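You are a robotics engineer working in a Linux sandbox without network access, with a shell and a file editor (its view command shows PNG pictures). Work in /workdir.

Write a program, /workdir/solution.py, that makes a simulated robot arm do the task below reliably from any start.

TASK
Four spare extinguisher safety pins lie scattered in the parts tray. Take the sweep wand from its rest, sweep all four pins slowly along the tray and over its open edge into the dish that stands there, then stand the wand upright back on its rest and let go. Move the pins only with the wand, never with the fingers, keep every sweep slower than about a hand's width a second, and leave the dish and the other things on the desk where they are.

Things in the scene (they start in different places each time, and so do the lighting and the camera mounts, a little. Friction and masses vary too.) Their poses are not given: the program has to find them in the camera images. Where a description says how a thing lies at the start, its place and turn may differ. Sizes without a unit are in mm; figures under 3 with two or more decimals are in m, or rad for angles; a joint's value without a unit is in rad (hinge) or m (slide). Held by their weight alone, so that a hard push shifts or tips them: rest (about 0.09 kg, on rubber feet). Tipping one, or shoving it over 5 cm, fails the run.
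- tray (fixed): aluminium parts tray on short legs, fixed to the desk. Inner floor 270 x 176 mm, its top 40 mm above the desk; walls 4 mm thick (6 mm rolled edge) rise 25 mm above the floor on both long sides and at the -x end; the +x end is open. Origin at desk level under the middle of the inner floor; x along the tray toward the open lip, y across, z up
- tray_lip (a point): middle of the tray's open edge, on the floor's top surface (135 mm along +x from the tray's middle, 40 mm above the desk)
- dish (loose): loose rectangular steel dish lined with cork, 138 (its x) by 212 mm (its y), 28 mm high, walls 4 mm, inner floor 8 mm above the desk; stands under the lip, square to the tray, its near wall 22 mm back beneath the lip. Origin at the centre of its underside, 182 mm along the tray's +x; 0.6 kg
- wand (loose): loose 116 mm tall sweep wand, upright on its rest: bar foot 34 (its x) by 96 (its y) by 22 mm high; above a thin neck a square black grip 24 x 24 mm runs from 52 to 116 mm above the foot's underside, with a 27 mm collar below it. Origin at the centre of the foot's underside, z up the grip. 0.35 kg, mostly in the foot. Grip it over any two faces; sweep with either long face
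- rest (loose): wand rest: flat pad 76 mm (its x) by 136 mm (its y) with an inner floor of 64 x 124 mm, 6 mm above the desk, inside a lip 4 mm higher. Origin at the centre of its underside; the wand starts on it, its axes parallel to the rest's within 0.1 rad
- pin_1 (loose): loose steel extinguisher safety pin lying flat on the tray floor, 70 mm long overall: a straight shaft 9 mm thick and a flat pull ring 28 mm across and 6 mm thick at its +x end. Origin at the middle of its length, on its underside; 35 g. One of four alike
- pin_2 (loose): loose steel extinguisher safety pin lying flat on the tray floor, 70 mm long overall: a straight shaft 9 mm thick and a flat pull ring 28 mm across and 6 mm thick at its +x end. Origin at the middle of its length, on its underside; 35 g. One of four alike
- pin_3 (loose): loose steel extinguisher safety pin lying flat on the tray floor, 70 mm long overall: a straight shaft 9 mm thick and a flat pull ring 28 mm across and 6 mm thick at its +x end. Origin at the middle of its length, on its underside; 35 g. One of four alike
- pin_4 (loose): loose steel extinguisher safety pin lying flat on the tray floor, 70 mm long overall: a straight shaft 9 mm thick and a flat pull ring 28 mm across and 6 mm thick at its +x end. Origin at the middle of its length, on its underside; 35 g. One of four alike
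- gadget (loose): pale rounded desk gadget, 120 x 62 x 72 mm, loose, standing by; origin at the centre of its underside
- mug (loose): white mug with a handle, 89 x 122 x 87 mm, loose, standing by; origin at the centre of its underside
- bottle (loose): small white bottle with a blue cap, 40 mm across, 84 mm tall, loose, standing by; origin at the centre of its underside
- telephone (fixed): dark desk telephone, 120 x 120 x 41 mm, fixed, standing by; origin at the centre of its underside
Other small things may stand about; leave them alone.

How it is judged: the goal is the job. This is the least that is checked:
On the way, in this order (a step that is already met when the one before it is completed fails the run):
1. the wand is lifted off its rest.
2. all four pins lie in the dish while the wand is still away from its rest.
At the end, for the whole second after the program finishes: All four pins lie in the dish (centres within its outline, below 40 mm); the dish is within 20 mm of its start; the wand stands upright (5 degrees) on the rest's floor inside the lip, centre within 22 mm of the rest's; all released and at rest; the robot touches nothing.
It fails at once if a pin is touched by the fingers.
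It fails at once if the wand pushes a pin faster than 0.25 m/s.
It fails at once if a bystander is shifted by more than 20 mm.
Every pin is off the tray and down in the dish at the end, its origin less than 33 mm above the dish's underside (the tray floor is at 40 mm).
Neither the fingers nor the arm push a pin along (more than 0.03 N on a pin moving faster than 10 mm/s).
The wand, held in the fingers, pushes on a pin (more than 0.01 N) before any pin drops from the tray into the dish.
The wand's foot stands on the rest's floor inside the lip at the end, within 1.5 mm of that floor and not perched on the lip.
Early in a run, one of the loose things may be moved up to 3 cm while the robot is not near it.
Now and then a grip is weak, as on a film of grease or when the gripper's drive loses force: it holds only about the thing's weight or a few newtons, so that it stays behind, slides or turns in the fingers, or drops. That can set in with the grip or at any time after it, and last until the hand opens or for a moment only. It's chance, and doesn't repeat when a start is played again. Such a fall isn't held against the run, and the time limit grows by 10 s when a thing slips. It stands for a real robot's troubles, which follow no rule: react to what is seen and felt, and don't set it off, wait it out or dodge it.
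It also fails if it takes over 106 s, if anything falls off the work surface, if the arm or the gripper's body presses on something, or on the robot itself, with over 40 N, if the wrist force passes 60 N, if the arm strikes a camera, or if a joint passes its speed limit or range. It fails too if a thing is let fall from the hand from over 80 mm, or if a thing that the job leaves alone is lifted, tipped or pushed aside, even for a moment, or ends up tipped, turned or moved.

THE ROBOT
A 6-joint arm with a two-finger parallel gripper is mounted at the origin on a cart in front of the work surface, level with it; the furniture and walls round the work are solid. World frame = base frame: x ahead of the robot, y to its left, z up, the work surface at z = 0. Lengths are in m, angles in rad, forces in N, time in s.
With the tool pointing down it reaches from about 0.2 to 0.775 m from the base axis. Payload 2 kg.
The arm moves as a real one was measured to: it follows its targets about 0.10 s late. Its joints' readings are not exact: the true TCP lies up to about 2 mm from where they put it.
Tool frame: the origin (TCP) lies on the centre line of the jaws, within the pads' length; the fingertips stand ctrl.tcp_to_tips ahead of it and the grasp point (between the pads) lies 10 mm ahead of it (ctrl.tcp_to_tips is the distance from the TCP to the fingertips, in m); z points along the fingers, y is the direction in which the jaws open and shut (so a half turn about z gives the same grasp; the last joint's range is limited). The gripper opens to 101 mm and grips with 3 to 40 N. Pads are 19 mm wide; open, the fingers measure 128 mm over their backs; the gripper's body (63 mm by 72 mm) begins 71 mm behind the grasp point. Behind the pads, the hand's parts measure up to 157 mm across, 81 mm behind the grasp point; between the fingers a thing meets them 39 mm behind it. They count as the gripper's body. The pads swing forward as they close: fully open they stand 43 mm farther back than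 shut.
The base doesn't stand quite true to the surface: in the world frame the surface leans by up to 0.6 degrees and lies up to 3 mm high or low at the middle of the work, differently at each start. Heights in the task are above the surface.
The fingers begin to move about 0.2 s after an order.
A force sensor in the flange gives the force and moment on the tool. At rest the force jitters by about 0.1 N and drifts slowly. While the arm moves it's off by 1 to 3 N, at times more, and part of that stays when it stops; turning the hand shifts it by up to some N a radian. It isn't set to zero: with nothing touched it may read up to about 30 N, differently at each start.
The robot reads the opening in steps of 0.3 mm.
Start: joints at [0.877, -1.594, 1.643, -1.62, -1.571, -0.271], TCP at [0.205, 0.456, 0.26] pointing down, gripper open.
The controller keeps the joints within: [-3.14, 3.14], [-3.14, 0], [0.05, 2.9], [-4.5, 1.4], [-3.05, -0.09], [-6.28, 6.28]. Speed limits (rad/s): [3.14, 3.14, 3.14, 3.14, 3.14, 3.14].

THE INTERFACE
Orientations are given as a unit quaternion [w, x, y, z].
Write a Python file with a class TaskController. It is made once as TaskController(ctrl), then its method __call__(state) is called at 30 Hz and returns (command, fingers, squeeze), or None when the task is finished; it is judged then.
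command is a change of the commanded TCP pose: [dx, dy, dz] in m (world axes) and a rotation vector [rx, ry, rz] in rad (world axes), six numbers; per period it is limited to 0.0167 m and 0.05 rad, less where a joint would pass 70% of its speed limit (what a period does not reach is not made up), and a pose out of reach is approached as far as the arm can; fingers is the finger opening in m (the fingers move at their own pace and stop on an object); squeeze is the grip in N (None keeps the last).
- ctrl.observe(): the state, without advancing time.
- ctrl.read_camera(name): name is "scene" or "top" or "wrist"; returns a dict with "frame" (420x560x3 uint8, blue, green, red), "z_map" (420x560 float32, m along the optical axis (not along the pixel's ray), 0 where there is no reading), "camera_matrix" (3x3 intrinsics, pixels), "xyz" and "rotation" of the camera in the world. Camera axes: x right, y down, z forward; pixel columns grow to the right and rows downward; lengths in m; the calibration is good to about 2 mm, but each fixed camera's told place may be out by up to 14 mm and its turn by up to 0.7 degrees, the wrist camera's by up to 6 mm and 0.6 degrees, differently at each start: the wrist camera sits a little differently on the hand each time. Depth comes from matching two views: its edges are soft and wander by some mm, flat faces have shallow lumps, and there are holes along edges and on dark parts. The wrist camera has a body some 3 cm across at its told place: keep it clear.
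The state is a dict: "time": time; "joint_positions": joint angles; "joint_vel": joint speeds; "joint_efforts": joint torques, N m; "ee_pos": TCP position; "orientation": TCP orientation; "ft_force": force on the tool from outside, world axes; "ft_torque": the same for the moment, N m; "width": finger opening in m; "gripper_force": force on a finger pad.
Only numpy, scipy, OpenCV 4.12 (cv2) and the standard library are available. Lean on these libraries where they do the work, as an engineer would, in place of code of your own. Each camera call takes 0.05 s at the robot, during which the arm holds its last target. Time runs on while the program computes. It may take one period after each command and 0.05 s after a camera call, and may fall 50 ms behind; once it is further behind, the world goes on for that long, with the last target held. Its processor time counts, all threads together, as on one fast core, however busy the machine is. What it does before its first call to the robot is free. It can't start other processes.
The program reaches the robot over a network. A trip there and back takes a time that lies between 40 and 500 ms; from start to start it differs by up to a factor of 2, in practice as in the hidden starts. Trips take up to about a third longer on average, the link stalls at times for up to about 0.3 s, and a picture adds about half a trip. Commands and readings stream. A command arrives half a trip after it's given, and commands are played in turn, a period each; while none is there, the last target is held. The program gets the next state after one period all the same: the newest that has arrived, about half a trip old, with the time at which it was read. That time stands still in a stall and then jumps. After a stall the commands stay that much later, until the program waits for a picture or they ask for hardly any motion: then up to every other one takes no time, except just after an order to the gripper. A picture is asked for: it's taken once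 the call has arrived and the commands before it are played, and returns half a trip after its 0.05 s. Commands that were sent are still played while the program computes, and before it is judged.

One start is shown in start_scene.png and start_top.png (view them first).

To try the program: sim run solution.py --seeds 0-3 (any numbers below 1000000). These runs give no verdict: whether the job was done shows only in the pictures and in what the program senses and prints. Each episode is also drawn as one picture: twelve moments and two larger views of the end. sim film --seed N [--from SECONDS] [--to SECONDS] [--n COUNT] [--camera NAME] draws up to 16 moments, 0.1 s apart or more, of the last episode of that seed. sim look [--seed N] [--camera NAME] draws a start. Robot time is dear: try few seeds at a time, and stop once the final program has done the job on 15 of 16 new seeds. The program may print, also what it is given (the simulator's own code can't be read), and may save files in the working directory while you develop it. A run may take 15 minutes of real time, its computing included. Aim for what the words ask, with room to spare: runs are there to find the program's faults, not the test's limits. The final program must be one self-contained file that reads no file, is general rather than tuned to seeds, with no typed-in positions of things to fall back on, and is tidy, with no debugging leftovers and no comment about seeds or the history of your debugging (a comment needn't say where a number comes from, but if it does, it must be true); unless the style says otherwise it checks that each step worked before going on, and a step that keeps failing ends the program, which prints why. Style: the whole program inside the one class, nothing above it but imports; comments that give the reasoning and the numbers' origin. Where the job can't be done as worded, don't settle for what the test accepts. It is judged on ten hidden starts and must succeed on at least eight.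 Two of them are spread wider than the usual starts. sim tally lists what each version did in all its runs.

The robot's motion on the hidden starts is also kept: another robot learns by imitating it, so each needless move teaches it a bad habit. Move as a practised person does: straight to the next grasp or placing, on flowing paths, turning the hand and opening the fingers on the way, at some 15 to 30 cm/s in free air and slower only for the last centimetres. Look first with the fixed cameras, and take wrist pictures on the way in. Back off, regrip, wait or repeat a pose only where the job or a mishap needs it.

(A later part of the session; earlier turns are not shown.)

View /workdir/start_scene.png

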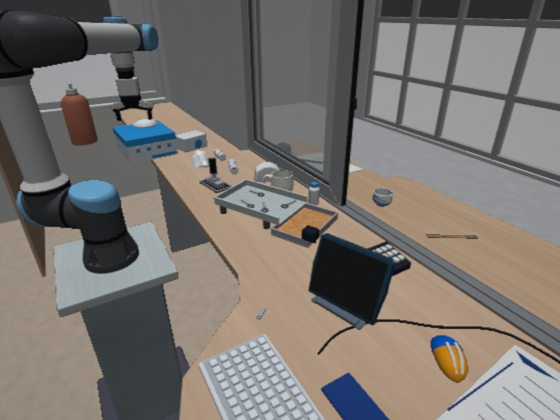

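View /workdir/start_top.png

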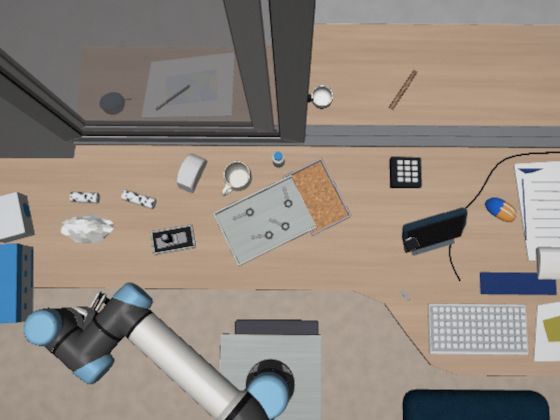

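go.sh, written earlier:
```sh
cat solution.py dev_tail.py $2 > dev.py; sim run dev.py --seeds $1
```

```bash
cd /workdir && wc -l solution.py && cat -n solution.py | sed -n 1,420p
```

```bash
cd /workdir && cat -n solution.py | sed -n 421,800p
```

```bash
cd /workdir && cat -n solution.py | sed -n 801,1300p; cat go.sh dev_tail.py
```

```text
889 solution.py
     1	import itertools
     2	
     3	import cv2
     4	import numpy as np
     5	from scipy.ndimage import convolve1d
     6	from scipy.optimize import least_squares
     7	from scipy.spatial import cKDTree
     8	from scipy.spatial.transform import Rotation
     9	
    10	
    11	class TaskController:
    12	    """Sweeps four pins from a tray into a dish with a wand, then stands the wand on its rest.
    13	
    14	    The top camera places the tray and the rest roughly; the wrist camera does the fine work.
    15	    It sees the held wand and the tray in one picture, so that most of its mounting error
    16	    cancels. The foot covers a little over half the tray's width, so a sweep runs along each
    17	    long wall, and further ones follow only for pins that are still there. A pin too near the
    18	    closed end for the foot to stand behind it is first raked forward with the wand leant back.
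    19	
    20	    The job is a generator that yields one command per period. Poses are 4 x 4 matrices, and
    21	    moves are given for the wand (or, with an empty hand, for where the wand would be).
    22	    """
    23	
    24	    class Failed(Exception):
    25	        """The job cannot go on."""
    26	
    27	    class Dropped(Exception):
    28	        """The wand is not in the fingers."""
    29	
    30	    class Bumped(Exception):
    31	        """The wrist felt more force than the move should give."""
    32	
    33	    PERIOD = 1 / 30
    34	
    35	    # Sizes from the task description, in m; those named _X and _Y are half lengths.
    36	    TRAY_X, TRAY_Y, TRAY_FLOOR = 0.135, 0.088, 0.040
    37	    FOOT_X, FOOT_Y, FOOT_Z, WAND_Z = 0.017, 0.048, 0.022, 0.116
    38	    REST_FLOOR = 0.006
    39	    RING, SHAFT = 0.006, 0.009
    40	    FOOT_CORNERS = np.array(list(itertools.product((-FOOT_X, FOOT_X), (-FOOT_Y, FOOT_Y), (0, FOOT_Z))))
    41	    # The wand as boxes (centre, half sizes): foot, grip, and the boss on the foot as measured by depth.
    42	    WAND_BOXES = np.array([[[0, 0, 0.011], [0.017, 0.048, 0.011]],
    43	                           [[0, 0, 0.084], [0.012, 0.012, 0.032]],
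    44	                           [[0, 0, 0.0255], [0.014, 0.019, 0.0035]]])
    45	
    46	    # Camera-side inner corner of an open fingertip in the tool frame: half the 19 mm pad, half
    47	    # the 101 mm opening, and the 25 mm to the tips less their 43 mm swing.
    48	    FINGERTIP = np.array([0.0095, 0.0505, -0.018])
    49	    # This robot's hand, camera and all, stands turned about its axis from where the joints put it
    50	    # (measured by hand-eye calibration). Ignored, it would skew a sweep by 5 mm.
    51	    TWIST = -0.017
    52	
    53	    GRIP_Z = 0.096  # TCP above the foot's underside: the grip's top stays 9 mm short of the palm
    54	    OPEN = 0.060  # 18 mm to spare on each side of the grip
    55	    SQUEEZE = 25.0  # ample for a 3.5 N wand, which still slides before the wrist's 60 N limit
    56	    CARRY_Z = 0.110  # the foot clears the 87 mm mug and the 65 mm tray walls
    57	    HOVER = 0.0025  # the foot misses the floor but cannot ride over a 6 mm ring
    58	    LANE = 0.035  # the foot's end runs 5 mm from a long wall
    59	    SLANT = np.radians(28)  # of the foot at the lip; it still spans its half of the tray
    60	    ROOM = 0.039  # what the 34 mm foot needs between the closed end and a pin
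    61	    # Where along the tray the wand is held for a picture: behind the closed end, over the middle,
    62	    # and between. Each shows what the hand hides from the others.
    63	    LOOKS = (-0.18, 0.025, -0.08)
    64	    # Speeds in m/s. A hand's width a second is about 0.09; slanting adds up to 0.02 at the foot's end.
    65	    FAST, NEAR, SLOW, SWEEP = 0.25, 0.10, 0.03, 0.065
    66	
    67	    def __init__(self, ctrl):
    68	        cv2.setNumThreads(1)  # all threads' time is charged
    69	        self.wand_skin = self.sample_wand_skin()
    70	        x, y = np.meshgrid(np.arange(-0.123, 0.13, 0.003), np.arange(-0.078, 0.08, 0.003))
    71	        self.cells = np.dstack([x, y, np.zeros_like(x)])  # the tray's floor, less a strip along the walls
    72	        self.unknown = np.ones(x.shape, bool)  # cells neither seen nor swept since pins last moved
    73	        self.last_lane = self.LANE  # so that the first sweep takes the side nearer the camera
    74	        self.twist = self.pose(rotvec=[0, 0, self.TWIST])
    75	        self.mount_fix, self.desk, self.desk_views = np.eye(4), np.zeros(3), []
    76	        self.holding, self.in_hand, self.way_out = False, self.ideal_hold(), []
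    77	        self.ctrl = ctrl
    78	        self.state = ctrl.observe()
    79	        self.target = self.measured_hand()
    80	        self.fingers, self.squeeze = self.OPEN, self.SQUEEZE
    81	        self.job = self.run()
    82	
    83	    def __call__(self, state):
    84	        self.state = state
    85	        try:
    86	            return next(self.job, None)
    87	        except (self.Failed, self.Dropped, self.Bumped) as why:
    88	            print(f"Stopped: {why}.")
    89	            return None
    90	
    91	    # ---------------------------------------------------------------- the job
    92	
    93	    def run(self):
    94	        self.survey()
    95	        self.find_fingertips()
    96	        wand = yield from self.find_wand(self.rest)
    97	        # The top camera is out by much the same at the tray as at the wand.
    98	        self.tray[:2, 3] += wand[:2, 3] - self.rest[:2, 3]
    99	        self.rest = self.level(wand)
   100	
   101	        swept = False
   102	        for _ in range(6):
   103	            try:
   104	                if wand is None and not self.holding:
   105	                    wand = yield from self.recover_wand()
   106	                if not self.holding:
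   107	                    yield from self.grip(wand)
   108	                if not swept:
   109	                    swept, wand = yield from self.clear_tray()
   110	                if swept:
   111	                    wand = yield from self.put_back()
   112	                    if self.stands_on_rest(wand):
   113	                        if self.pin_on_desk():
   114	                            raise self.Failed("a pin has sprung out of the dish, and the wand cannot lift it back in")
   115	                        print("Done: the pins are in the dish and the wand stands on its rest.")
   116	                        return
   117	                    print("The wand does not stand right on its rest; taking it again.")
   118	            except self.Dropped as why:
   119	                print(f"Mishap: {why}; looking for it.")
   120	                self.holding, wand = False, None
   121	            except self.Bumped as why:
   122	                print(f"Mishap: {why}; backing off to look again.")
   123	                wand = None
   124	        raise self.Failed("six attempts have ended in mishaps")
   125	
   126	    def find_wand(self, guess, rise=0.085):
   127	        """Looks down from above the guess; 85 mm up, the fingertips are well clear of the grip."""
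   128	        yield from self.move([(self.raised(self.level(guess), rise), self.FAST)])
   129	        yield from self.look()
   130	        return self.locate_wand(guess)
   131	
   132	    def grip(self, wand):
   133	        """Takes the grip across the wand's x, so that the pads bear the sweeping force squarely."""
   134	        if self.tilt(wand) > np.radians(35):
   135	            yield from self.stand_up(wand)
   136	            raise self.Dropped("the wand had fallen over and has been stood up")
   137	        if not self.arm_clears(wand):
   138	            raise self.Failed("the wand stands where the hand cannot get at it")
   139	        above = [wand @ self.pose([0, 0, z]) for z in (0.05, 0.01)]
   140	        yield from self.move([(above[0], self.FAST), (above[1], 0.15), (wand, 0.06)])
   141	        yield from self.close()
   142	
   143	    def close(self):
   144	        self.held_at = self.target @ self.in_hand
   145	        self.fingers = 0.0
   146	        yield from self.wait(1.5, lambda: self.state["width"] < 0.027 and self.grip_is_firm())
   147	        if not 0.020 < self.state["width"] < 0.028:
   148	            raise self.Dropped("the fingers did not close on the wand's 24 mm grip")
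   149	        self.holding = True
   150	
   151	    def release(self):
   152	        self.holding, self.in_hand = False, self.ideal_hold()
   153	        self.fingers, self.squeeze = self.OPEN, self.SQUEEZE
   154	        if not (yield from self.wait(2.0, lambda: self.state["width"] > 0.035)):
   155	            raise self.Failed("the fingers do not open")
   156	
   157	    def clear_tray(self):
   158	        """Looks and strokes in turn. Returns (True, None) once the tray is empty, or
   159	        (False, the wand's pose) if the wand has had to be set down for a new grip."""
   160	        behind = self.local(self.tray, (self.target @ self.in_hand)[:3, 3])[0] < -0.08
   161	        looks = list(self.LOOKS if behind else self.LOOKS[1:])
   162	        for _ in range(12):
   163	            # 7 mm off the centre line, the near wall is still in the picture.
   164	            yield from self.carry(self.on_tray(looks.pop(0), -0.007, self.CARRY_Z - self.TRAY_FLOOR))
   165	            yield from self.look()
   166	            self.fit_held_wand()
   167	            self.fit_tray()
   168	            pins, seen = self.tray_contents()
   169	            self.unknown &= ~seen
   170	            blind, hiding = self.blind_spots()
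   171	            self.note("pins", len(pins), len(blind), len(hiding), pins[:, 0].min() if len(pins) else None)
   172	            if not len(pins) and not len(hiding):
   173	                return True, None
   174	            if self.has_slipped():
   175	                print("Mishap: the wand is slipping; setting it down for a new grip.")
   176	                spot = self.free_spot(np.vstack([pins[:, :2], blind]))
   177	                return False, (yield from self.put_back() if spot is None else self.put_down(spot))
   178	            if not len(pins) and looks:
   179	                continue
   180	            self.unknown[:] = True
   181	            if len(pins) and pins[:, 0].min() < -self.TRAY_X + self.ROOM:
   182	                yield from self.rake(*self.plan_rake(pins))
   183	                looks = list(self.LOOKS)
   184	            else:
   185	                yield from self.sweep(*self.plan_sweep(pins, blind, hiding))
   186	                self.unknown = abs(self.cells[..., 1] - self.last_lane) > self.FOOT_Y
   187	                looks = list(self.LOOKS[1:])
   188	        raise self.Failed("pins keep staying on the tray")
   189	
   190	    def plan_sweep(self, pins, blind, hiding):
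   191	        """Gives a sweep's start, end and lane in the tray's frame."""
   192	        across = np.r_[pins[:, 1], hiding[:, 1]]
   193	        if np.ptp(across) < 0.08:
   194	            lane = (across.min() + across.max()) / 2
   195	        else:
   196	            lane = across.min() + 0.03 if self.last_lane > 0 else across.max() - 0.03
   197	        lane = np.clip(lane, -self.LANE, self.LANE)
   198	        spots = np.vstack([pins[:, :2], blind])
   199	        along = spots[abs(spots[:, 1] - lane) < self.FOOT_Y + 0.004, 0]
   200	        start = np.clip(along.min() - self.FOOT_X - 0.010, -self.TRAY_X + self.FOOT_X + 0.003, -0.03)
   201	        # The face goes 27 mm past the lip, to push over a pin that tips in nose first. One found
   202	        # leaning there, with next to nothing left on the floor, is followed for nearly its length.
   203	        leaning = any(pins[pins[:, 3] == n, 0].min() > self.TRAY_X - 0.02 for n in np.unique(pins[:, 3]))
   204	        return start, self.TRAY_X + (0.045 if leaning else 0.010), lane
   205	
   206	    def sweep(self, start, end, lane):
   207	        """Sets the foot down behind the pins and pushes them over the lip, slanting it on the way.
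   208	
   209	        A square face lines pins up nearly along the lip, and pins that roll off like that can
   210	        spring out of the dish. Slanted, it sends them over one end first. The foot's inner end
   211	        leads, so that they stay penned against the wall; it squares up again once they are gone.
   212	        """
   213	        self.note("sweep", start, end, lane)
   214	        self.last_lane = lane
   215	
   216	        def at(x, slant):
   217	            reach = self.FOOT_Y * np.cos(slant) + self.FOOT_X * np.sin(slant)
   218	            y = np.copysign(min(abs(lane), self.LANE + self.FOOT_Y - reach), lane)
   219	            return self.on_tray(x, y, self.HOVER) @ self.pose(rotvec=[0, 0, np.copysign(slant, lane)])
   220	
   221	        turning = np.linspace([max(start, -0.06), 0], [0.06, self.SLANT], 4)
   222	        yield from self.move([(self.on_tray(start, lane, 0.045), self.FAST),
   223	                              (self.on_tray(start, lane, 0.012), self.NEAR), (at(start, 0), self.SLOW)]
   224	                             + [(at(x, slant), self.SWEEP) for x, slant in turning]
   225	                             + [(at(0.12, self.SLANT), self.SWEEP), (at(0.133, self.SLANT / 2), self.SLOW),
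   226	                                (at(0.145, 0), self.SLOW), (at(end, 0), self.SWEEP)], limit=12)
   227	        # The way to the next picture leads back anyway; lifting over the floor keeps the wand
   228	        # out of the dish should it stay behind.
   229	        self.way_out = [(self.on_tray(0.105, lane, 0.010), 0.08)]
   230	
   231	    def plan_rake(self, pins):
   232	        """Gives the wand's pose on the tray, and the length of pull, that best draws pins off the closed end.
   233	
   234	        Leant back, the foot needs only 22 mm x sin(lean) behind its rear bottom edge, the heel,
   235	        and its sloping underside drags whatever stands higher than the heel. Rolled or turned as
   236	        well, it can pass over the end of a pin that nearly touches the wall and catch another part.
   237	        """
   238	        pins = pins[pins[:, 0] < 0][::3]
   239	        x, y, top, label = pins.T
   240	        stuck = [label == n for n in np.unique(label[x < -self.TRAY_X + self.ROOM + 0.002])]
   241	        plans = []
   242	        for angles in itertools.product((32, 26, 20, 15), (0, -8, 8, -16, 16), (0, -12, 12, -24, 24)):
   243	            lean, roll, turn = np.radians(angles)
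   244	            attitude = self.pose(rotvec=Rotation.from_euler("yxz", [-lean, roll, turn]).as_rotvec())
   245	            corners = self.apply(attitude, self.FOOT_CORNERS)
   246	            low, high = corners.min(0), corners.max(0)
   247	            for lane in np.linspace(-self.TRAY_Y + 0.005 - low[1], self.TRAY_Y - 0.005 - high[1], 9):
   248	                # As far back as the wall allows, then as low as the floor and the pins allow.
   249	                pose = attitude.copy()
   250	                pose[:2, 3] = -self.TRAY_X + 0.003 - low[0], lane
   251	                relative = self.local(pose, pins[:, :3])
   252	                under = (abs(relative[:, 0]) < self.FOOT_X + 0.003) & (abs(relative[:, 1]) < self.FOOT_Y + 0.003)
   253	                pose[2, 3] = (relative[under, 2] / pose[2, 2] + 0.001).max(initial=0.002 - low[2])
   254	                heel_x, heel_y, heel_z = self.apply(pose, self.FOOT_CORNERS[[0, 2]]).T
   255	                bite, ahead = top - np.interp(y, heel_y, heel_z), x - np.interp(y, heel_y, heel_x)
   256	                catch = (bite > 0.001) & (ahead > 0) & (y > heel_y[0] + 0.004) & (y < heel_y[1] - 0.004)
   257	                merit, pull = 0, 0
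   258	                for pin in stuck:
   259	                    caught = pin & catch
   260	                    if caught.sum() >= 5:
   261	                        # A deep, steep and wide catch holds best. A pin caught ahead of its rear
   262	                        # end swings round behind the foot and needs a longer pull.
   263	                        trail = x[caught].min() - x[pin].min()
   264	                        merit += (min(np.sort(bite[caught])[-5], 0.003) / 0.003 + 4 * min(np.sin(lean), 0.4)
   265	                                  + 15 * min(np.ptp(y[caught]), 0.03) - 15 * trail)
   266	                        pull = max(pull, ahead[caught].min() - self.TRAY_X + 0.05 - x[pin].min() + 0.3 * trail)
   267	                if merit > 0:
   268	                    off_centre = abs(lane - y[stuck[0]].mean())
   269	                    plans.append((merit - 0.1 * lean - abs(roll) - 1.5 * abs(turn) - off_centre, pose, pull, angles))
   270	        for merit, pose, pull, angles in sorted(plans, key=lambda plan: -plan[0]):
   271	            if self.arm_clears(self.tray @ pose):
   272	                self.note("rake", merit, pull, angles, pose[:3, 3])
   273	                return pose, pull
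   274	        raise self.Failed("a pin lies where the wand cannot get behind it")
   275	
   276	    def rake(self, pose, pull):
   277	        def shifted(x, z):
   278	            return self.on_tray(x, 0, z) @ pose
   279	
   280	        yield from self.move([(shifted(0.003, 0.045), self.FAST), (shifted(0, 0.012), self.NEAR),
   281	                              (shifted(0, 0), self.SLOW)], limit=12)
   282	        # The pull is a move of its own: still sinking, the slope would pinch the pin, not drag it.
   283	        yield from self.move([(shifted(pull, 0), 0.05)], limit=12)
   284	        self.way_out = [(shifted(pull - 0.003, 0.012), 0.06)]
   285	
   286	    def put_back(self):
   287	        yield from self.carry(self.raised(self.level(self.rest), self.CARRY_Z - self.REST_FLOOR))
   288	        yield from self.look()
   289	        self.fit_held_wand()
   290	        self.fit_rest()
   291	        wand = yield from self.put_down(self.rest)
   292	        self.fit_rest()
   293	        return wand
   294	
   295	    def put_down(self, spot):
   296	        """Stands the wand on the spot, lets go, and returns its pose as seen from above."""
   297	        # Letting go 0.5 mm up allows for the height's error; the arm would press with some 30 N a mm.
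   298	        yield from self.move([(self.raised(spot, 0.05), self.FAST), (self.raised(spot, 0.010), self.NEAR),
   299	                              (self.raised(spot, 0.0005), self.SLOW)], limit=15)
   300	        yield from self.release()
   301	        return (yield from self.find_wand(spot))
   302	
   303	    def stands_on_rest(self, wand):
   304	        """Perched on the 4 mm lip the wand would be 2 mm high at its middle, and lean by over 2 degrees."""
   305	        corners = self.local(self.rest, self.apply(wand, self.FOOT_CORNERS[::2]))
   306	        self.note("end", corners.mean(0), np.degrees(self.tilt(wand)))
   307	        inside = (abs(corners[:, :2]) < [0.032, 0.062]).all()
   308	        return inside and abs(corners[:, 2].mean()) < 0.0018 and self.tilt(wand) < np.radians(4)
   309	
   310	    # ---------------------------------------------------------------- mishaps
   311	
   312	    def grip_is_firm(self):
   313	        return self.state["gripper_force"] > 0.5 * self.squeeze
   314	
   315	    def has_slipped(self):
   316	        """Lesser slips are allowed for in the moves; past 12 mm the pads begin to run off the grip's top."""
   317	        slip = np.linalg.inv(self.ideal_hold()) @ self.in_hand
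   318	        return abs(slip[2, 3]) > 0.012 or self.tilt(slip) > np.radians(8) or not self.grip_is_firm()
   319	
   320	    def free_spot(self, taken):
   321	        """The nearest place on the tray's floor with 5 mm to spare round the foot, if there is one."""
   322	        here = self.local(self.tray, (self.target @ self.in_hand)[:3, 3])[:2]
   323	        spots = [spot for spot in itertools.product(np.arange(-0.11, 0.1, 0.005), np.linspace(-0.03, 0.03, 7))
   324	                 if not (abs(taken - spot) < [self.FOOT_X + 0.005, self.FOOT_Y + 0.005]).all(1).any()]
   325	        return self.on_tray(*min(spots, key=lambda spot: np.linalg.norm(here - spot)), 0) if spots else None
   326	
   327	    def recover_wand(self):
   328	        """Opens the hand, rises clear of a wand standing in the tray, and looks where it was last held."""
   329	        self.unknown[:] = True
   330	        self.in_hand = self.ideal_hold()
   331	        self.fingers, self.squeeze = self.OPEN, self.SQUEEZE
   332	        guess = self.on_desk(*self.held_at[:2, 3], self.yaw(self.held_at), 0)
   333	        yield from self.carry(self.raised(guess, 0.135))
   334	        return (yield from self.find_wand(guess, 0.135))
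   335	
   336	    def stand_up(self, wand):
   337	        """Pinches a lying wand lightly from above and swings it up about its foot's edge, like a lid."""
   338	        hinge = np.cross(wand[:3, 2], [0, 0, 1])
   339	        hinge /= np.linalg.norm(hinge)
   340	        sole = self.apply(wand, self.FOOT_CORNERS[::2])
   341	        pivot = sole[np.argsort(sole[:, 2])[:2]].mean(0)
   342	        yaw = np.arctan2(hinge[1], hinge[0])
   343	        yaw += np.pi * (np.cos(yaw - self.yaw(self.tray) + np.pi / 4) < 0)  # camera away from the far side
   344	        points = self.points[self.off_hand]
   345	        others = points[self.wand_distance(self.local(wand, points)) > 0.006]
   346	        # Pinched lower than 76 mm, the grip's top would swing into the palm.
   347	        for along in (0.098, 0.087, 0.076):
   348	            pinch = self.apply(wand, np.array([0, 0, along]))
   349	            x, y, z = self.local(self.pose(pinch, [0, 0, yaw]), others).T
   350	            # The fingertips go 8 mm past the grip's axis, or as far as keeps 4 mm between whatever
   351	            # lies there and the fingers, or the wider links that begin 35 mm higher.
   352	            fingers, links = (abs(x) < 0.039) & (abs(y) < 0.014), (abs(x) < 0.065) & (abs(y) < 0.022)
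   353	            tips = np.sort(np.r_[z[fingers] + 0.004, z[links] - 0.031, [-0.008] * 20])[-20]
   354	            down = self.pose([0, 0, tips + self.ctrl.tcp_to_tips - self.GRIP_Z], [0, 0, yaw])
   355	            arc = [self.pose(pivot + Rotation.from_rotvec(hinge * angle).apply(pinch - pivot)) @ down
   356	                   for angle in np.linspace(0, self.tilt(wand), 10)]
   357	            self.note("stand up", np.degrees(self.tilt(wand)), along, tips)
   358	            if tips < 0.004 and self.arm_clears(arc[0]):
   359	                break
   360	        else:
   361	            raise self.Failed("the wand has fallen where the fingers cannot get at it")
   362	        self.fingers = 0.042
   363	        yield from self.move([(self.raised(arc[0], 0.06), self.FAST), (self.raised(arc[0], 0.012), self.NEAR),
   364	                              (arc[0], self.SLOW)], limit=15)
   365	        self.squeeze = 6.0  # bears half the wand's weight, yet lets it turn between the pads
   366	        yield from self.close()
   367	        yield from self.move([(pose, 0.06) for pose in arc[1:]])
   368	        yield from self.release()
   369	
   370	    # ---------------------------------------------------------------- motion
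   371	
   372	    def carry(self, goal):
   373	        """Leaves by the last stroke's way out, rises straight up, and flows on to the goal."""
   374	        way, self.way_out = self.way_out, []
   375	        last = way[-1][0] if way else self.target @ self.in_hand
   376	        if last[2, 3] < goal[2, 3] - 0.02:
   377	            way.append((self.raised(last, goal[2, 3] - 0.01 - last[2, 3]), 0.18))
   378	        yield from self.move(way + [(goal, self.FAST)])
   379	
   380	    def move(self, waypoints, limit=25.0):
   381	        """Runs through (pose, speed) waypoints without stopping, watching the grip and the force.
   382	
   383	        Straight legs are smoothed over 0.45 s, which rounds the corners and eases both ends.
   384	        Turning at 1.1 rad/s keeps every joint under the speed at which commands get cut short.
   385	        """
   386	        start, to_hand = self.target @ self.in_hand, np.linalg.inv(self.in_hand)
   387	        knots, times = [np.r_[start[:3, 3], 0, 0, 0]], [0.0]
   388	        for pose, speed in waypoints:
   389	            knots.append(np.r_[pose[:3, 3], Rotation.from_matrix(pose[:3, :3] @ start[:3, :3].T).as_rotvec()])
   390	            leg = knots[-1] - knots[-2]
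   391	            times.append(times[-1] + max(np.linalg.norm(leg[:3]) / speed, np.linalg.norm(leg[3:]) / 1.1))
   392	        if times[-1] < 1e-4:
   393	            return
   394	        ticks = np.arange(-5, times[-1] / self.PERIOD + 7) * self.PERIOD
   395	        path = np.column_stack([np.interp(ticks, times, knot) for knot in np.transpose(knots)])
   396	        window = np.hanning(15)[1:-1]
   397	        zero = np.array(self.state["ft_force"])
   398	        free = self.measured_hand()
   399	        for point in convolve1d(path, window / window.sum(), axis=0, mode="nearest"):
   400	            pose = self.pose(point[:3], point[3:])
   401	            pose[:3, :3] = pose[:3, :3] @ start[:3, :3]
   402	            yield self.command(pose @ to_hand)
   403	            if self.holding:
   404	                if self.state["width"] < 0.018:
   405	                    raise self.Dropped("the wand has slipped from the fingers")
   406	                if self.state["gripper_force"] > 0.5:
   407	                    self.held_at = self.measured_hand() @ self.in_hand
   408	            force = np.linalg.norm(self.state["ft_force"] - zero)
   409	            if force < limit / 3:
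   410	                free = self.measured_hand()
   411	            # The sensor's zero shifts by up to some 4 N a radian as the hand turns.
   412	            elif force > limit + 4 * np.linalg.norm(point[3:]):
   413	                self.way_out = [(self.raised(free @ self.in_hand, 0.002), self.FAST)]
   414	                raise self.Bumped(f"the wrist felt {force:.0f} N")
   415	
   416	    def wait(self, seconds, done=lambda: False):
   417	        for _ in range(round(seconds / self.PERIOD)):
   418	            if done():
   419	                return True
   420	            yield self.command(self.target)
```

```text
   421	        return False
   422	
   423	    def command(self, hand):
   424	        turn = Rotation.from_matrix(hand[:3, :3] @ self.target[:3, :3].T).as_rotvec()
   425	        step = np.r_[hand[:3, 3] - self.target[:3, 3], turn]
   426	        self.target = hand
   427	        return step, self.fingers, self.squeeze
   428	
   429	    def arm_clears(self, wand):
   430	        """Tests balls along the hand and wrist against the tall things that the top camera saw.
   431	
   432	        The wrist ends 0.36 m above the TCP and is some 45 mm in radius; the rest is margin.
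   433	        """
   434	        spine = np.outer(self.GRIP_Z + np.array([0.08, 0.16, 0.24, 0.33]), [0, 0, 1])
   435	        spine = self.apply(wand, spine)
   436	        hits = self.tall_things.query_ball_point(self.local(self.tray, spine), 0.07, return_length=True)
   437	        return hits.max() < 5 and np.hypot(*spine[-1, :2]) < 0.775
   438	
   439	    def note(self, *a):
   440	        pass
   441	
   442	    # ---------------------------------------------------------------- frames
   443	
   444	    @staticmethod
   445	    def pose(position=(0, 0, 0), rotvec=(0, 0, 0)):
   446	        matrix = np.eye(4)
   447	        matrix[:3, :3] = Rotation.from_rotvec(rotvec).as_matrix()
   448	        matrix[:3, 3] = position
   449	        return matrix
   450	
   451	    @classmethod
   452	    def quat_pose(cls, position, quaternion):
   453	        return cls.pose(position, Rotation.from_quat(quaternion, scalar_first=True).as_rotvec())
   454	
   455	    @staticmethod
   456	    def apply(pose, points):
   457	        return points @ pose[:3, :3].T + pose[:3, 3]
   458	
   459	    @staticmethod
   460	    def local(pose, points):
   461	        return (points - pose[:3, 3]) @ pose[:3, :3]
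   462	
   463	    @staticmethod
   464	    def yaw(pose):
   465	        return np.arctan2(pose[1, 0], pose[0, 0])
   466	
   467	    @staticmethod
   468	    def tilt(pose):
   469	        return np.arccos(np.clip(pose[2, 2], -1, 1))
   470	
   471	    @staticmethod
   472	    def raised(pose, height):
   473	        pose = pose.copy()
   474	        pose[2, 3] += height
   475	        return pose
   476	
   477	    @staticmethod
   478	    def heights(points, plane):
   479	        """Heights above the plane z = ax + by + c, given as (a, b, c)."""
   480	        return points[..., 2] - points[..., :2] @ plane[:2] - plane[2]
   481	
   482	    def on_desk(self, x, y, yaw, height):
   483	        a, b, c = self.desk
   484	        return self.pose([x, y, a * x + b * y + c + height], [b, -a, 0]) @ self.pose(rotvec=[0, 0, yaw])
   485	
   486	    def level(self, pose):
   487	        return self.on_desk(*pose[:2, 3], self.yaw(pose), self.heights(pose[:3, 3], self.desk))
   488	
   489	    def on_tray(self, x, y, z):
   490	        return self.tray @ self.pose([x, y, z])
   491	
   492	    def measured_hand(self):
   493	        return self.quat_pose(self.state["ee_pos"], self.state["orientation"]) @ self.twist
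   494	
   495	    def ideal_hold(self):
   496	        """The wand in the tool frame: its x along the jaws, its y pointing away from the camera."""
   497	        return np.array([[0, -1, 0, 0], [-1, 0, 0, 0], [0, 0, -1, self.GRIP_Z], [0, 0, 0, 1.0]])
   498	
   499	    # ---------------------------------------------------------------- pictures
   500	
   501	    def picture(self, name):
   502	        """Takes a picture and keeps its colours, its points in the camera's frame and the camera's told pose."""
   503	        shot = self.ctrl.read_camera(name)
   504	        self.state = self.ctrl.observe()
   505	        self.frame, self.lens = shot["frame"], shot["camera_matrix"]
   506	        self.depth = np.where(shot["z_map"] > 0, shot["z_map"], np.nan)
   507	        rows, cols = np.indices(self.depth.shape)
   508	        rays = np.dstack([cols, rows, np.ones_like(rows)]) @ np.linalg.inv(self.lens).T
   509	        self.cloud = rays * self.depth[..., None]
   510	        self.camera = self.quat_pose(shot["xyz"], shot["rotation"])
   511	        return shot
   512	
   513	    def look(self):
   514	        """Takes a wrist picture and puts its points into the world, with the mounting error taken out."""
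   515	        yield from self.wait(0.1)  # the arm's lag
   516	        self.picture("wrist")
   517	        self.hand = self.camera @ np.linalg.inv(self.mount) @ self.twist
   518	        if np.linalg.norm(self.hand[:3, 3] - self.target[:3, 3]) > 0.004:
   519	            self.target = self.hand  # the controller has cut commands short
   520	        self.calibrate(self.hand)
   521	        self.camera = self.hand @ self.mount @ self.mount_fix
   522	        self.points = self.apply(self.camera, self.cloud)
   523	        self.height = self.heights(self.points, self.desk)
   524	        self.off_hand = self.local(self.hand, self.points)[..., 2] > self.ctrl.tcp_to_tips + 0.005
   525	
   526	    def pixels(self, points):
   527	        projected = self.local(self.camera, points) @ self.lens.T
   528	        return (projected[..., :2] / projected[..., 2:]).astype(np.float32)
   529	
   530	    def sample(self, image, points):
   531	        """The image's values at a grid of points in the world."""
   532	        return cv2.remap(image.astype(np.float32), self.pixels(points), None, cv2.INTER_LINEAR)
   533	
   534	    @staticmethod
   535	    def morph(mask, operation, size):
   536	        disc = cv2.getStructuringElement(cv2.MORPH_ELLIPSE, (size, size))
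   537	        return cv2.morphologyEx(mask.astype(np.uint8), operation, disc, borderType=cv2.BORDER_REPLICATE) > 0
   538	
   539	    @staticmethod
   540	    def blobs(mask, least):
   541	        """The mask's connected parts of at least so many pixels."""
   542	        count, labels, stats, _ = cv2.connectedComponentsWithStats(mask.astype(np.uint8))
   543	        return [labels == n for n in range(1, count) if stats[n, cv2.CC_STAT_AREA] >= least]
   544	
   545	    @staticmethod
   546	    def fit_plane(points, plane, tolerances):
   547	        design = np.c_[points[:, :2], np.ones(len(points))]
   548	        for tolerance in tolerances:
   549	            near = abs(design @ plane - points[:, 2]) < tolerance
   550	            plane = np.linalg.lstsq(design[near], points[near, 2], rcond=None)[0]
   551	        return plane, points[near]
   552	
   553	    @staticmethod
   554	    def match_frame(image, cell, angles, inner, edge, outer, bonus=0.0):
   555	        """Finds a rectangle that is high from the inner half sizes to its edge and low from there to the
   556	        outer ones, in a plan view. Returns the contrast, the cell and the angle."""
   557	        u, v = np.meshgrid(*[np.arange(-round(0.095 / cell), round(0.095 / cell) + 1) * cell] * 2)
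   558	        found = []
   559	        for angle in angles:
   560	            c, s = np.cos(angle), np.sin(angle)
   561	            a, b, d = [(abs(c * u + s * v) < x) & (abs(c * v - s * u) < y) for x, y in (inner, edge, outer)]
   562	            kernel = (b & ~a) / (b & ~a).sum() - (d & ~b) / (d & ~b).sum()
   563	            score = cv2.filter2D(image, -1, kernel.astype(np.float32), borderType=cv2.BORDER_CONSTANT) + bonus
   564	            found.append((score.max(), np.unravel_index(score.argmax(), score.shape), angle))
   565	        return max(found)
   566	
   567	    # ---------------------------------------------------------------- the first survey and calibration
   568	
   569	    def survey(self):
   570	        """Finds the rest, the tray and the tall things about them with the top camera."""
   571	        self.picture("top")
   572	        points = self.apply(self.camera, self.cloud)
   573	        ahead = (np.hypot(points[..., 0], points[..., 1]) < 0.775) & (points[..., 0] > 0.2)
   574	        low = ahead & (abs(points[..., 2]) < 0.06)
   575	        desk = points[low][::7]
   576	        plane, _ = self.fit_plane(desk, [0, 0, np.percentile(desk[:, 2], 35)], (0.02, 0.012, 0.008, 0.008))
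   577	        height = np.nan_to_num(self.heights(points, plane))
   578	        _, saturation, value = cv2.split(cv2.cvtColor(self.frame, cv2.COLOR_BGR2HSV))
   579	        bright = np.median(value[low])
   580	        cell = 0.005
   581	        x, y = np.meshgrid(np.arange(0.1, 0.85, cell), np.arange(-0.75, 0.75, cell))
   582	
   583	        def plan(image, level):
   584	            return self.sample(image, np.dstack([x, y, plane[0] * x + plane[1] * y + plane[2] + level]))
   585	
   586	        # The rest is a low dark frame round the wand's bright foot, with the tall grip in its middle.
   587	        tall = cv2.blur(plan((height > 0.06) & (height < 0.15), 0.1), (5, 5))
   588	        score, spot, angle = self.match_frame(
   589	            plan((value < 0.6 * bright) & (height < 0.04), 0.008), cell, np.radians(np.arange(-90, 90, 12)),
   590	            (0.018, 0.05), (0.036, 0.066), (0.05, 0.08), 0.5 * tall)
   591	        self.note("rest score", score)
   592	        if score < 0.6:
   593	            raise self.Failed("the top camera shows no wand on a rest")
   594	
   595	        # The tray is the raised grey rectangle of its size; its open end is the one at the cork.
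   596	        grey = plan((height > 0.025) & (height < 0.08) & (saturation < 70) & (value > 0.5 * bright), 0.05) > 0.5
   597	        grey = self.morph(self.morph(grey, cv2.MORPH_CLOSE, 5), cv2.MORPH_OPEN, 17)
   598	        boxes = [cv2.minAreaRect(cv2.findNonZero(blob.astype(np.uint8))) for blob in self.blobs(grey, 500)]
   599	        misfit = [abs(max(size) * cell - 0.274) + abs(min(size) * cell - 0.184) for _, size, _ in boxes]
   600	        self.note("tray misfit", misfit)
   601	        if min(misfit, default=1) > 0.08:
   602	            raise self.Failed("the top camera shows no tray")
   603	        centre, size, degrees = boxes[np.argmin(misfit)]
   604	        heading = np.radians(degrees if size[0] > size[1] else degrees + 90)
   605	        to_dish = 0.19 / cell * np.array([np.cos(heading), np.sin(heading)])
   606	        colour = plan(saturation, 0.008)
   607	        ends = [cv2.getRectSubPix(colour, (9, 9), tuple(centre + sign * to_dish)).mean() for sign in (1, -1)]
   608	        heading += np.pi * (ends[1] > ends[0])
   609	        self.tray = self.on_desk(x[0, 0] + centre[0] * cell, y[0, 0] + centre[1] * cell, heading, self.TRAY_FLOOR)
   610	        self.first_view = self.frame, points, height, plane, self.tray.copy()
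   611	
   612	        # Of the two like grasps, take the one that needs less turning before and after it.
   613	        now = self.yaw(self.target @ self.in_hand)
   614	        angle += np.pi * (np.cos(angle - now) + np.cos(angle - heading) < 0)
   615	        self.rest = self.on_desk(x[spot], y[spot], angle, self.REST_FLOOR)
   616	        self.held_at = self.rest
   617	
   618	        # Tall things other than the wand and the arm are kept in the tray's frame, so that they
   619	        # share the tray's later corrections.
   620	        things = np.dstack([points[..., :2], height])[(height > 0.1) & (height < 0.7)]
   621	        hand = self.target[:2, 3]
   622	        on_arm = np.clip(things[:, :2] @ hand / (hand @ hand), 0, 1)[:, None] * hand
   623	        keep = ((np.linalg.norm(things[:, :2] - on_arm, axis=1) > 0.25)
   624	                & (np.linalg.norm(things[:, :2] - self.rest[:2, 3], axis=1) > 0.05))
   625	        self.tall_things = cKDTree(self.local(self.tray, things[keep]))
   626	
   627	    def pin_on_desk(self):
   628	        """Compares a new top picture with the first for something flat and pin-sized beyond the lip.
   629	
   630	        Pins in the dish lie on one another and under the lip, so counting them there would not tell.
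   631	        """
   632	        self.picture("top")
   633	        frame, points, height, plane, tray = self.first_view
   634	        tall = ~(np.maximum(height, self.heights(self.apply(self.camera, self.cloud), plane)) < 0.02)
   635	        tall = self.morph(self.morph(tall, cv2.MORPH_OPEN, 3), cv2.MORPH_DILATE, 5)
   636	        x, y, _ = np.moveaxis(self.local(tray, points), -1, 0)
   637	        beside_dish = (x > 0.05) & (x < 0.6) & (abs(y) < 0.35) & ((x > 0.265) | (abs(y) > 0.12))
   638	        change = cv2.absdiff(cv2.blur(self.frame, (3, 3)), cv2.blur(frame, (3, 3))).max(2) > 20
   639	        self.note("stray", [b.sum() for b in self.blobs(change & beside_dish & ~tall, 3)])
   640	        return bool(self.blobs(change & beside_dish & ~tall, 25))  # a pin covers some 70 pixels
   641	
   642	    def find_fingertips(self):
   643	        """Finds the open fingertips' inner corners in the wrist picture, to a fraction of a pixel."""
   644	        self.picture("wrist")
   645	        hand = self.measured_hand()
   646	        self.mount = self.twist @ np.linalg.inv(hand) @ self.camera
   647	        self.camera = hand @ self.mount
   648	        grey = cv2.cvtColor(self.frame, cv2.COLOR_BGR2GRAY).astype(np.float32)
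   649	        fingers = self.morph(self.apply(self.mount, self.cloud)[..., 2] < 0.03, cv2.MORPH_DILATE, 15)
   650	
   651	        def edge(profiles):
   652	            fall = np.maximum(-np.diff(profiles, axis=1), 0) ** 2
   653	            return fall @ (np.arange(fall.shape[1]) + 0.5) / (fall.sum(1) + 1e-6)
   654	
   655	        self.tip_pixels = []
   656	        for side in (-1, 1):
   657	            # The mounting error moves a tip by up to some 25 pixels. The left one is mirrored.
   658	            u, v = self.pixels(self.apply(hand, self.FINGERTIP * [1, side, 1])).astype(int)
   659	            cut = np.s_[v - 45:v + 70, u - 55:u + 56]
   660	            patch, finger = grey[cut][:, ::side], fingers[cut][:, ::side]
   661	            dark = finger & (patch < 0.5 * np.median(patch[~finger]))
   662	            top = np.argmax(dark.sum(1) > 15)
   663	            inner = int(np.median(dark[top + 15:top + 30].argmax(1)))
   664	            if not (5 <= top < 80 and 6 <= inner < 80):
   665	                raise self.Failed("the wrist camera does not show the fingertips")
   666	            row = top - 5 + np.median(edge(patch[top - 5:top + 6, inner + 18:inner + 34].T))
   667	            rows = np.arange(top + 10, top + 31)
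   668	            cols = inner - 6 + edge(patch[rows, inner - 6:inner + 7])
   669	            col = np.median(cols + 0.15 * (rows - row))  # in perspective the pad's edge slants by 0.15
   670	            self.tip_pixels.append([u + side * (col - 55), v - 45 + row])
   671	        self.calibrate(hand)
   672	
   673	    def calibrate(self, hand):
   674	        """Fits the wrist camera's mounting error and the desk's plane to all the pictures so far.
   675	
   676	        The fingertips fix the camera's place and roll. Its tilt turns with the hand and the desk's
   677	        lean does not, so views of the desk from two headings tell the two apart.
   678	        """
   679	        told = hand @ self.mount
   680	        camera = told @ self.mount_fix
   681	        points = self.apply(camera, self.cloud[::4, ::4].reshape(-1, 3))
   682	        height = self.heights(points, self.desk)
   683	        near = abs(height) < (0.004 if self.desk_views else 0.02)
   684	        if near.sum() > 1000:
   685	            guess = self.desk + [0, 0, np.median(height[near])]
   686	            plane, flat = self.fit_plane(points[near], guess, (0.004, 0.003, 0.002, 0.0015))
   687	            normal = np.array([-plane[0], -plane[1], 1]) @ camera[:3, :3]
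   688	            trust = np.minimum(flat[:, :2].std(0) / 0.08, 1)  # a narrow patch says little about slope
   689	            self.desk_views.append((told, self.local(camera, flat.mean(0)), normal, trust))
   690	        tips = self.local(self.mount, self.FINGERTIP * [[1, -1, 1], [1, 1, 1]])
   691	
   692	        def errors(p):
   693	            """Each error is divided by its expected size: measured noise, or the stated tolerance."""
   694	            fix = self.pose(p[:3], p[3:6])
   695	            seen = self.local(fix, tips) @ self.lens.T
   696	            terms = [(seen[:, :2] / seen[:, 2:] - self.tip_pixels).ravel() / 0.4,
   697	                     p[:3] / 0.004, p[3:6] / 0.006, p[6:] / 0.01]
   698	            for view, centre, up, weight in self.desk_views:
   699	                true = view @ fix
   700	                terms += [weight * ((true[:3, :3] @ up)[:2] + p[6:8]) / 0.001,
   701	                          [self.heights(self.apply(true, centre), p[6:]) / 0.0007]]
   702	            return np.concatenate(terms)
   703	
   704	        fit = least_squares(errors, np.zeros(9), method="lm", x_scale=0.005)
   705	        self.mount_fix, self.desk = self.pose(fit.x[:3], fit.x[3:6]), fit.x[6:]
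   706	
   707	    # ---------------------------------------------------------------- seeing the wand
   708	
   709	    def sample_wand_skin(self):
   710	        """Points and normals on the foot's and grip's faces, kept 3 mm from the soft edges."""
   711	        skin = []
   712	        for (centre, half), axis, sign in itertools.product(self.WAND_BOXES[:2], range(3), (-1, 1)):
   713	            spans = [[sign * h] if i == axis else np.linspace(0.003 - h, h - 0.003, int(h / 0.003))
   714	                     for i, h in enumerate(half)]
   715	            skin += [(centre + point, sign * np.eye(3)[axis]) for point in itertools.product(*spans)]
   716	        return np.array(skin)
   717	
   718	    def wand_distance(self, points):
   719	        """Signed distance from the wand, for points in its frame."""
   720	        over = abs(points[..., None, :] - self.WAND_BOXES[:, 0]) - self.WAND_BOXES[:, 1]
   721	        return (np.linalg.norm(np.maximum(over, 0), axis=-1) + np.minimum(over.max(-1), 0)).min(-1)
   722	
   723	    def agreement(self, wand, tolerance=0.003):
   724	        """How far the depth bears out a pose: about 0.7 for a true one, under 0.5 if only foot or grip fits.
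   725	
   726	        Skin found where it should be counts for the pose, skin seen through counts twice against
   727	        it, and hidden skin counts little.
   728	        """
   729	        points, normals = self.apply(wand, self.wand_skin[:, 0]), self.wand_skin[:, 1] @ wand[:3, :3].T
   730	        rays = points - self.camera[:3, 3]
   731	        facing = -(rays * normals).sum(1) / np.linalg.norm(rays, axis=1)
   732	        depth = cv2.remap(self.depth, self.pixels(points[None]), None, cv2.INTER_NEAREST, borderValue=np.nan)[0]
   733	        beyond = (depth - self.local(self.camera, points)[:, 2]) * facing
   734	        weight = facing * (facing > 0.2) * np.where(beyond > -tolerance, 1, 0.25)
   735	        votes = weight * ((abs(beyond) < tolerance) - 2.0 * (beyond > 2 * tolerance))
   736	        foot = self.wand_skin[:, 0, 2] < 2 * self.FOOT_Z
   737	        return np.mean([votes[part].sum() / weight[part].sum() for part in (foot, ~foot)])
   738	
   739	    def refine_wand(self, points, wand, free):
   740	        """Fits the wand to the points near it; free lists the shifts and turns of its own frame to use."""
   741	        def moved(p):
   742	            change = np.zeros(6)
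   743	            change[list(free)] = p
   744	            return wand @ self.pose(change[:3], change[3:])
   745	
   746	        for reach in (0.008, 0.003):
   747	            near = points[abs(self.wand_distance(self.local(wand, points))) < reach]
   748	            if len(near) < 30:
   749	                break
   750	            near = near[::len(near) // 600 + 1]
   751	            wand = moved(least_squares(lambda p: self.wand_distance(self.local(moved(p), near)), np.zeros(len(free)),
   752	                                       loss="soft_l1", f_scale=0.0007, x_scale="jac", max_nfev=10).x)
   753	        return wand
   754	
   755	    def locate_wand(self, guess):
   756	        """Finds the loose wand in the last wrist picture; of its two like headings, gives the one nearer the guess."""
   757	        scene = self.points[::2, ::2][self.off_hand[::2, ::2]]
   758	
   759	        def fit(wand, free=(0, 1, 2, 3, 4, 5)):
   760	            ground = self.apply(wand, self.FOOT_CORNERS)[:, 2].min()
   761	            near = (scene[:, 2] > ground + 0.010) & (np.linalg.norm(scene - wand[:3, 3], axis=1) < 0.14)
   762	            wand = self.refine_wand(scene[near], wand, free)
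   763	            if len(free) == 6 and self.tilt(wand) < np.radians(3):  # upright, within the fit's noise
   764	                return fit(self.level(wand), (0, 1, 2, 5))
   765	            return wand
   766	
   767	        fits = [fit(wand) for wand in self.standing_guesses()]
   768	        if max(map(self.agreement, fits), default=0) < 0.5:
   769	            fits += [fit(fit(wand)) for wand in self.fallen_guesses()]
   770	        wand = max(fits, key=self.agreement, default=None)
   771	        if wand is None or self.agreement(wand) < 0.35:
   772	            raise self.Failed("the wrist camera does not find the wand")
   773	        self.note("wand", wand[:3, 3], self.yaw(wand), self.heights(wand[:3, 3], self.desk), np.degrees(self.tilt(wand)), [self.agreement(w) for w in fits])
   774	        return wand @ self.pose(rotvec=[0, 0, np.pi * (np.cos(self.yaw(wand) - self.yaw(guess)) < 0)])
   775	
   776	    def standing_guesses(self):
   777	        """An upright wand, on the desk, the rest or the tray, shows by the small top of its grip."""
   778	        tall = self.morph(self.off_hand & (self.height > 0.1) & (self.height < 0.175), cv2.MORPH_OPEN, 3)
   779	        for blob in self.blobs(tall, 300):
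   780	            top = self.points[blob]
   781	            top = top[top[:, 2] > np.percentile(top[:, 2], 90) - 0.004]
   782	            if np.ptp(top[:, :2], axis=0).max() < 0.045:
   783	                base = np.median(self.heights(top, self.desk)) - self.WAND_Z
   784	                yield max((self.on_desk(*top[:, :2].mean(0), turn, base) for turn in np.radians(np.arange(0, 180, 5))),
   785	                          key=self.agreement)
   786	
   787	    def fallen_guesses(self):
   788	        """A leaning or lying wand shows by its black grip; each way round is tried for the foot."""
   789	        value = self.frame.max(2)
   790	        black = self.morph((value < 0.35 * np.median(value)) & ~(self.height < 0.012), cv2.MORPH_CLOSE, 5)
   791	        black &= ~self.morph(np.isfinite(self.depth) & ~self.off_hand, cv2.MORPH_DILATE, 9)
   792	        tries = []
   793	        for blob in self.blobs(self.morph(black, cv2.MORPH_OPEN, 11), 400):
   794	            grip = self.points[blob & self.off_hand]
   795	            if len(grip) < 100:
   796	                continue
   797	            centre = np.median(grip, axis=0)
   798	            axis = np.linalg.eigh(np.cov(grip.T))[1][:, 2]
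   799	            ray = centre - self.camera[:3, 3]
   800	            centre += 0.012 * ray / np.linalg.norm(ray)  # from the grip's face to its axis
```

```text
   801	            for up, spin, z in itertools.product((axis, -axis), np.radians(range(0, 180, 15)), (0.075, 0.085, 0.095)):
   802	                turn = Rotation.align_vectors(up, [0, 0, 1])[0] * Rotation.from_rotvec([0, 0, spin])
   803	                tries.append(self.pose(centre - z * up, turn.as_rotvec()))
   804	        return sorted(tries, key=lambda wand: -self.agreement(wand, 0.006))[:5]
   805	
   806	    def fit_held_wand(self):
   807	        """Measures the wand in the hand. Between flat pads it can only slide and swing in their plane."""
   808	        points = self.local(self.hand, self.points[::2, ::2].reshape(-1, 3))
   809	        points = points[(abs(points[:, 1]) < 0.008) & (points[:, 2] > -0.015) & (points[:, 2] < 0.15)]
   810	        wand = self.refine_wand(points, self.in_hand, (1, 2, 3))
   811	        first = self.agreement(self.hand @ wand)
   812	        if self.agreement(self.hand @ wand) < 0.55:
   813	            tries = [self.pose(rotvec=[0, swing, 0]) @ self.pose([0, 0, slide]) @ self.ideal_hold()
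   814	                     for swing in np.radians(np.arange(-30, 31, 4)) for slide in np.arange(-0.009, 0.045, 0.004)]
   815	            wand = max(tries, key=lambda held: self.agreement(self.hand @ held))
   816	            wand = self.refine_wand(points, wand, (1, 2, 3))
   817	        off = np.linalg.inv(self.ideal_hold()) @ wand
   818	        self.note("in hand", off[1:3, 3] * 1e3, np.degrees(self.tilt(off)), first, self.agreement(self.hand @ wand), self.state["gripper_force"])
   819	        if self.agreement(self.hand @ wand) < 0.3:
   820	            raise self.Dropped("the wrist camera shows no wand in the fingers")
   821	        self.in_hand = wand
   822	
   823	    # ---------------------------------------------------------------- seeing the tray and the rest
   824	
   825	    def fit_tray(self):
   826	        """Places the tray by its floor's outline, then exactly by its walls."""
   827	        level = self.height - self.TRAY_FLOOR
   828	        floor = abs(level) < 0.003
   829	        floor &= self.morph(self.morph(floor, cv2.MORPH_CLOSE, 3), cv2.MORPH_OPEN, 15)
   830	        tray = self.on_desk(*self.tray[:2, 3], self.yaw(self.tray), self.TRAY_FLOOR)
   831	        flat = self.local(tray, self.points[floor][::5])
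   832	        flat = flat[(abs(flat[:, 0]) < self.TRAY_X + 0.06) & (abs(flat[:, 1]) < self.TRAY_Y + 0.06)]
   833	        if len(flat) < 1000:
   834	            raise self.Failed("the wrist camera does not find the tray")
   835	        # The closed end and the far side are in every look; depth blur takes 3 to 4 mm off the floor.
   836	        tray = tray @ self.pose([np.percentile(flat[:, 0], 0.5) + self.TRAY_X - 0.004,
   837	                                 np.percentile(flat[:, 1], 99.5) - self.TRAY_Y + 0.003, np.median(flat[:, 2])])
   838	        walls = self.points[(level > 0.010) & (level < 0.021)]  # above the pins, below the rolled edge
   839	
   840	        def off_wall(p, points, half_thickness):
   841	            x, y, _ = self.local(tray @ self.pose([p[0], p[1], 0], [0, 0, p[2]]), points).T
   842	            return abs(np.maximum(-x - self.TRAY_X, abs(y) - self.TRAY_Y) - 0.002) - half_thickness
   843	
   844	        # The 4 mm walls are first taken as thin, so that no point settles on the wrong face.
   845	        p = np.zeros(3)
   846	        for reach, half in ((0.015, 0), (0.004, 0.002)):
   847	            near = walls[off_wall(p, walls, half) < reach][::2]
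   848	            if len(near) < 200:
   849	                raise self.Failed("the wrist camera does not find the tray's walls")
   850	            p = least_squares(off_wall, p, args=(near, half), loss="soft_l1", f_scale=0.002, x_scale="jac").x
   851	        self.tray = tray @ self.pose([p[0], p[1], 0], [0, 0, p[2]])
   852	        self.note("tray", self.tray[:3, 3] * 1e3, np.degrees(self.yaw(self.tray)), np.median(flat[:, 2]) * 1e3, len(near))
   853	
   854	    def tray_contents(self):
   855	        """Returns the pins on the tray or at its lip, as rows of (x, y, height of the top, blob number)
   856	        in its frame, and which floor cells are in plain view."""
   857	        x, y, z = np.moveaxis(self.local(self.tray, self.points), -1, 0)
   858	        known = np.isfinite(z)
   859	        smooth = cv2.blur(np.where(known, z, 0), (3, 3)) / np.maximum(cv2.blur(known * 1.0, (3, 3)), 1e-6)
   860	        # The hand, the wand and holes in the depth hide the floor, and smear the depth 5 pixels round.
   861	        clear = ~self.morph((z > 0.04) | self.morph(~known, cv2.MORPH_OPEN, 3), cv2.MORPH_DILATE, 11)
   862	        inside = (x > -self.TRAY_X + 0.005) & (x < self.TRAY_X + 0.03) & (abs(y) < self.TRAY_Y - 0.006)
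   863	        raised = self.morph(clear & inside & (smooth > self.RING / 2), cv2.MORPH_OPEN, 3)
   864	        crest = cv2.dilate(np.where(raised, smooth, 0), np.ones((7, 7), np.uint8))
   865	        top = np.where(crest > 0.0072, self.SHAFT, self.RING)  # blurred, rings read under 6.5 mm, shafts over 8
   866	        pins = [np.c_[x[blob], y[blob], top[blob], np.full(blob.sum(), n)]
   867	                for n, blob in enumerate(part & known for part in self.blobs(raised, 40))]
   868	        return np.vstack([np.empty((0, 4))] + pins), self.sample(clear, self.apply(self.tray, self.cells)) > 0.5
   869	
   870	    def blind_spots(self):
   871	        """Returns the unknown floor cells, slivers aside, and those of them in patches that could hide a whole pin."""
   872	        wide = self.morph(np.pad(self.unknown, 1), cv2.MORPH_OPEN, 7)[1:-1, 1:-1]
   873	        patches = [self.cells[blob, :2] for blob in self.blobs(wide, 1)]
   874	        hiding = [patch for patch in patches if np.ptp(patch, axis=0).max() > 0.055]
   875	        return self.cells[wide, :2], np.vstack([np.empty((0, 2))] + hiding)
   876	
   877	    def fit_rest(self):
   878	        """Places the rest by its outline, which stands 6 to 10 mm above the desk."""
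   879	        cell = 0.002
   880	        x, y = np.meshgrid(np.arange(-0.1, 0.1, cell), np.arange(-0.13, 0.13, cell))
   881	        rest = self.level(self.rest)  # keeps the height at which the wand first stood
   882	        pad = ((self.height > 0.004) & (self.height < 0.013)) * 1.0 - (self.height < 0.003)
   883	        image = self.sample(pad, self.apply(rest, np.dstack([x, y, np.zeros_like(x)])))
   884	        score, spot, angle = self.match_frame(image, cell, np.radians(np.arange(-24, 25, 2)),
   885	                                              (0.028, 0.058), (0.038, 0.068), (0.048, 0.078))
   886	        self.note("rest", score, x[spot], y[spot], np.degrees(angle))
   887	        if score < 0.8:  # 2 would be a perfect outline with nothing hidden
   888	            raise self.Failed("the wrist camera does not find the rest")
   889	        self.rest = rest @ self.pose([x[spot], y[spot], 0], [0, 0, angle])
cat solution.py dev_tail.py $2 > dev.py; sim run dev.py --seeds $1


import pickle as _p, os as _os, time as _t
_Base=TaskController
class TaskController(_Base):
    def __init__(s,ctrl):
        s.log=[];s.pics=[];s.notes=[];np.set_printoptions(precision=4,suppress=True,linewidth=170)
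        super().__init__(ctrl)
    def note(s,*a):
        s.notes.append((s.state['time'],a))
        print('%.1f'%s.state['time'],*[np.round(x,4) if isinstance(x,(float,np.ndarray,list)) else x for x in a])
    def picture(s,n):
        v=super().picture(n);s.pics.append(dict({k:v[k] for k in('frame','z_map','camera_matrix','xyz','rotation')},name=n,st=s.state,target=s.target.copy(),holding=s.holding));return v
    def __call__(s,st):
        s.log.append(dict(st,target=s.target.copy(),fingers=s.fingers))
        try:r=super().__call__(st)
        except Exception:
            import traceback;print(traceback.format_exc());r=None
        if r is None:
            n=f'data/r{int(_t.time()*1000)%10**8}.pkl';_p.dump(dict(log=s.log,pics=s.pics),open(n,'wb'));print('saved',n)
        return r
```

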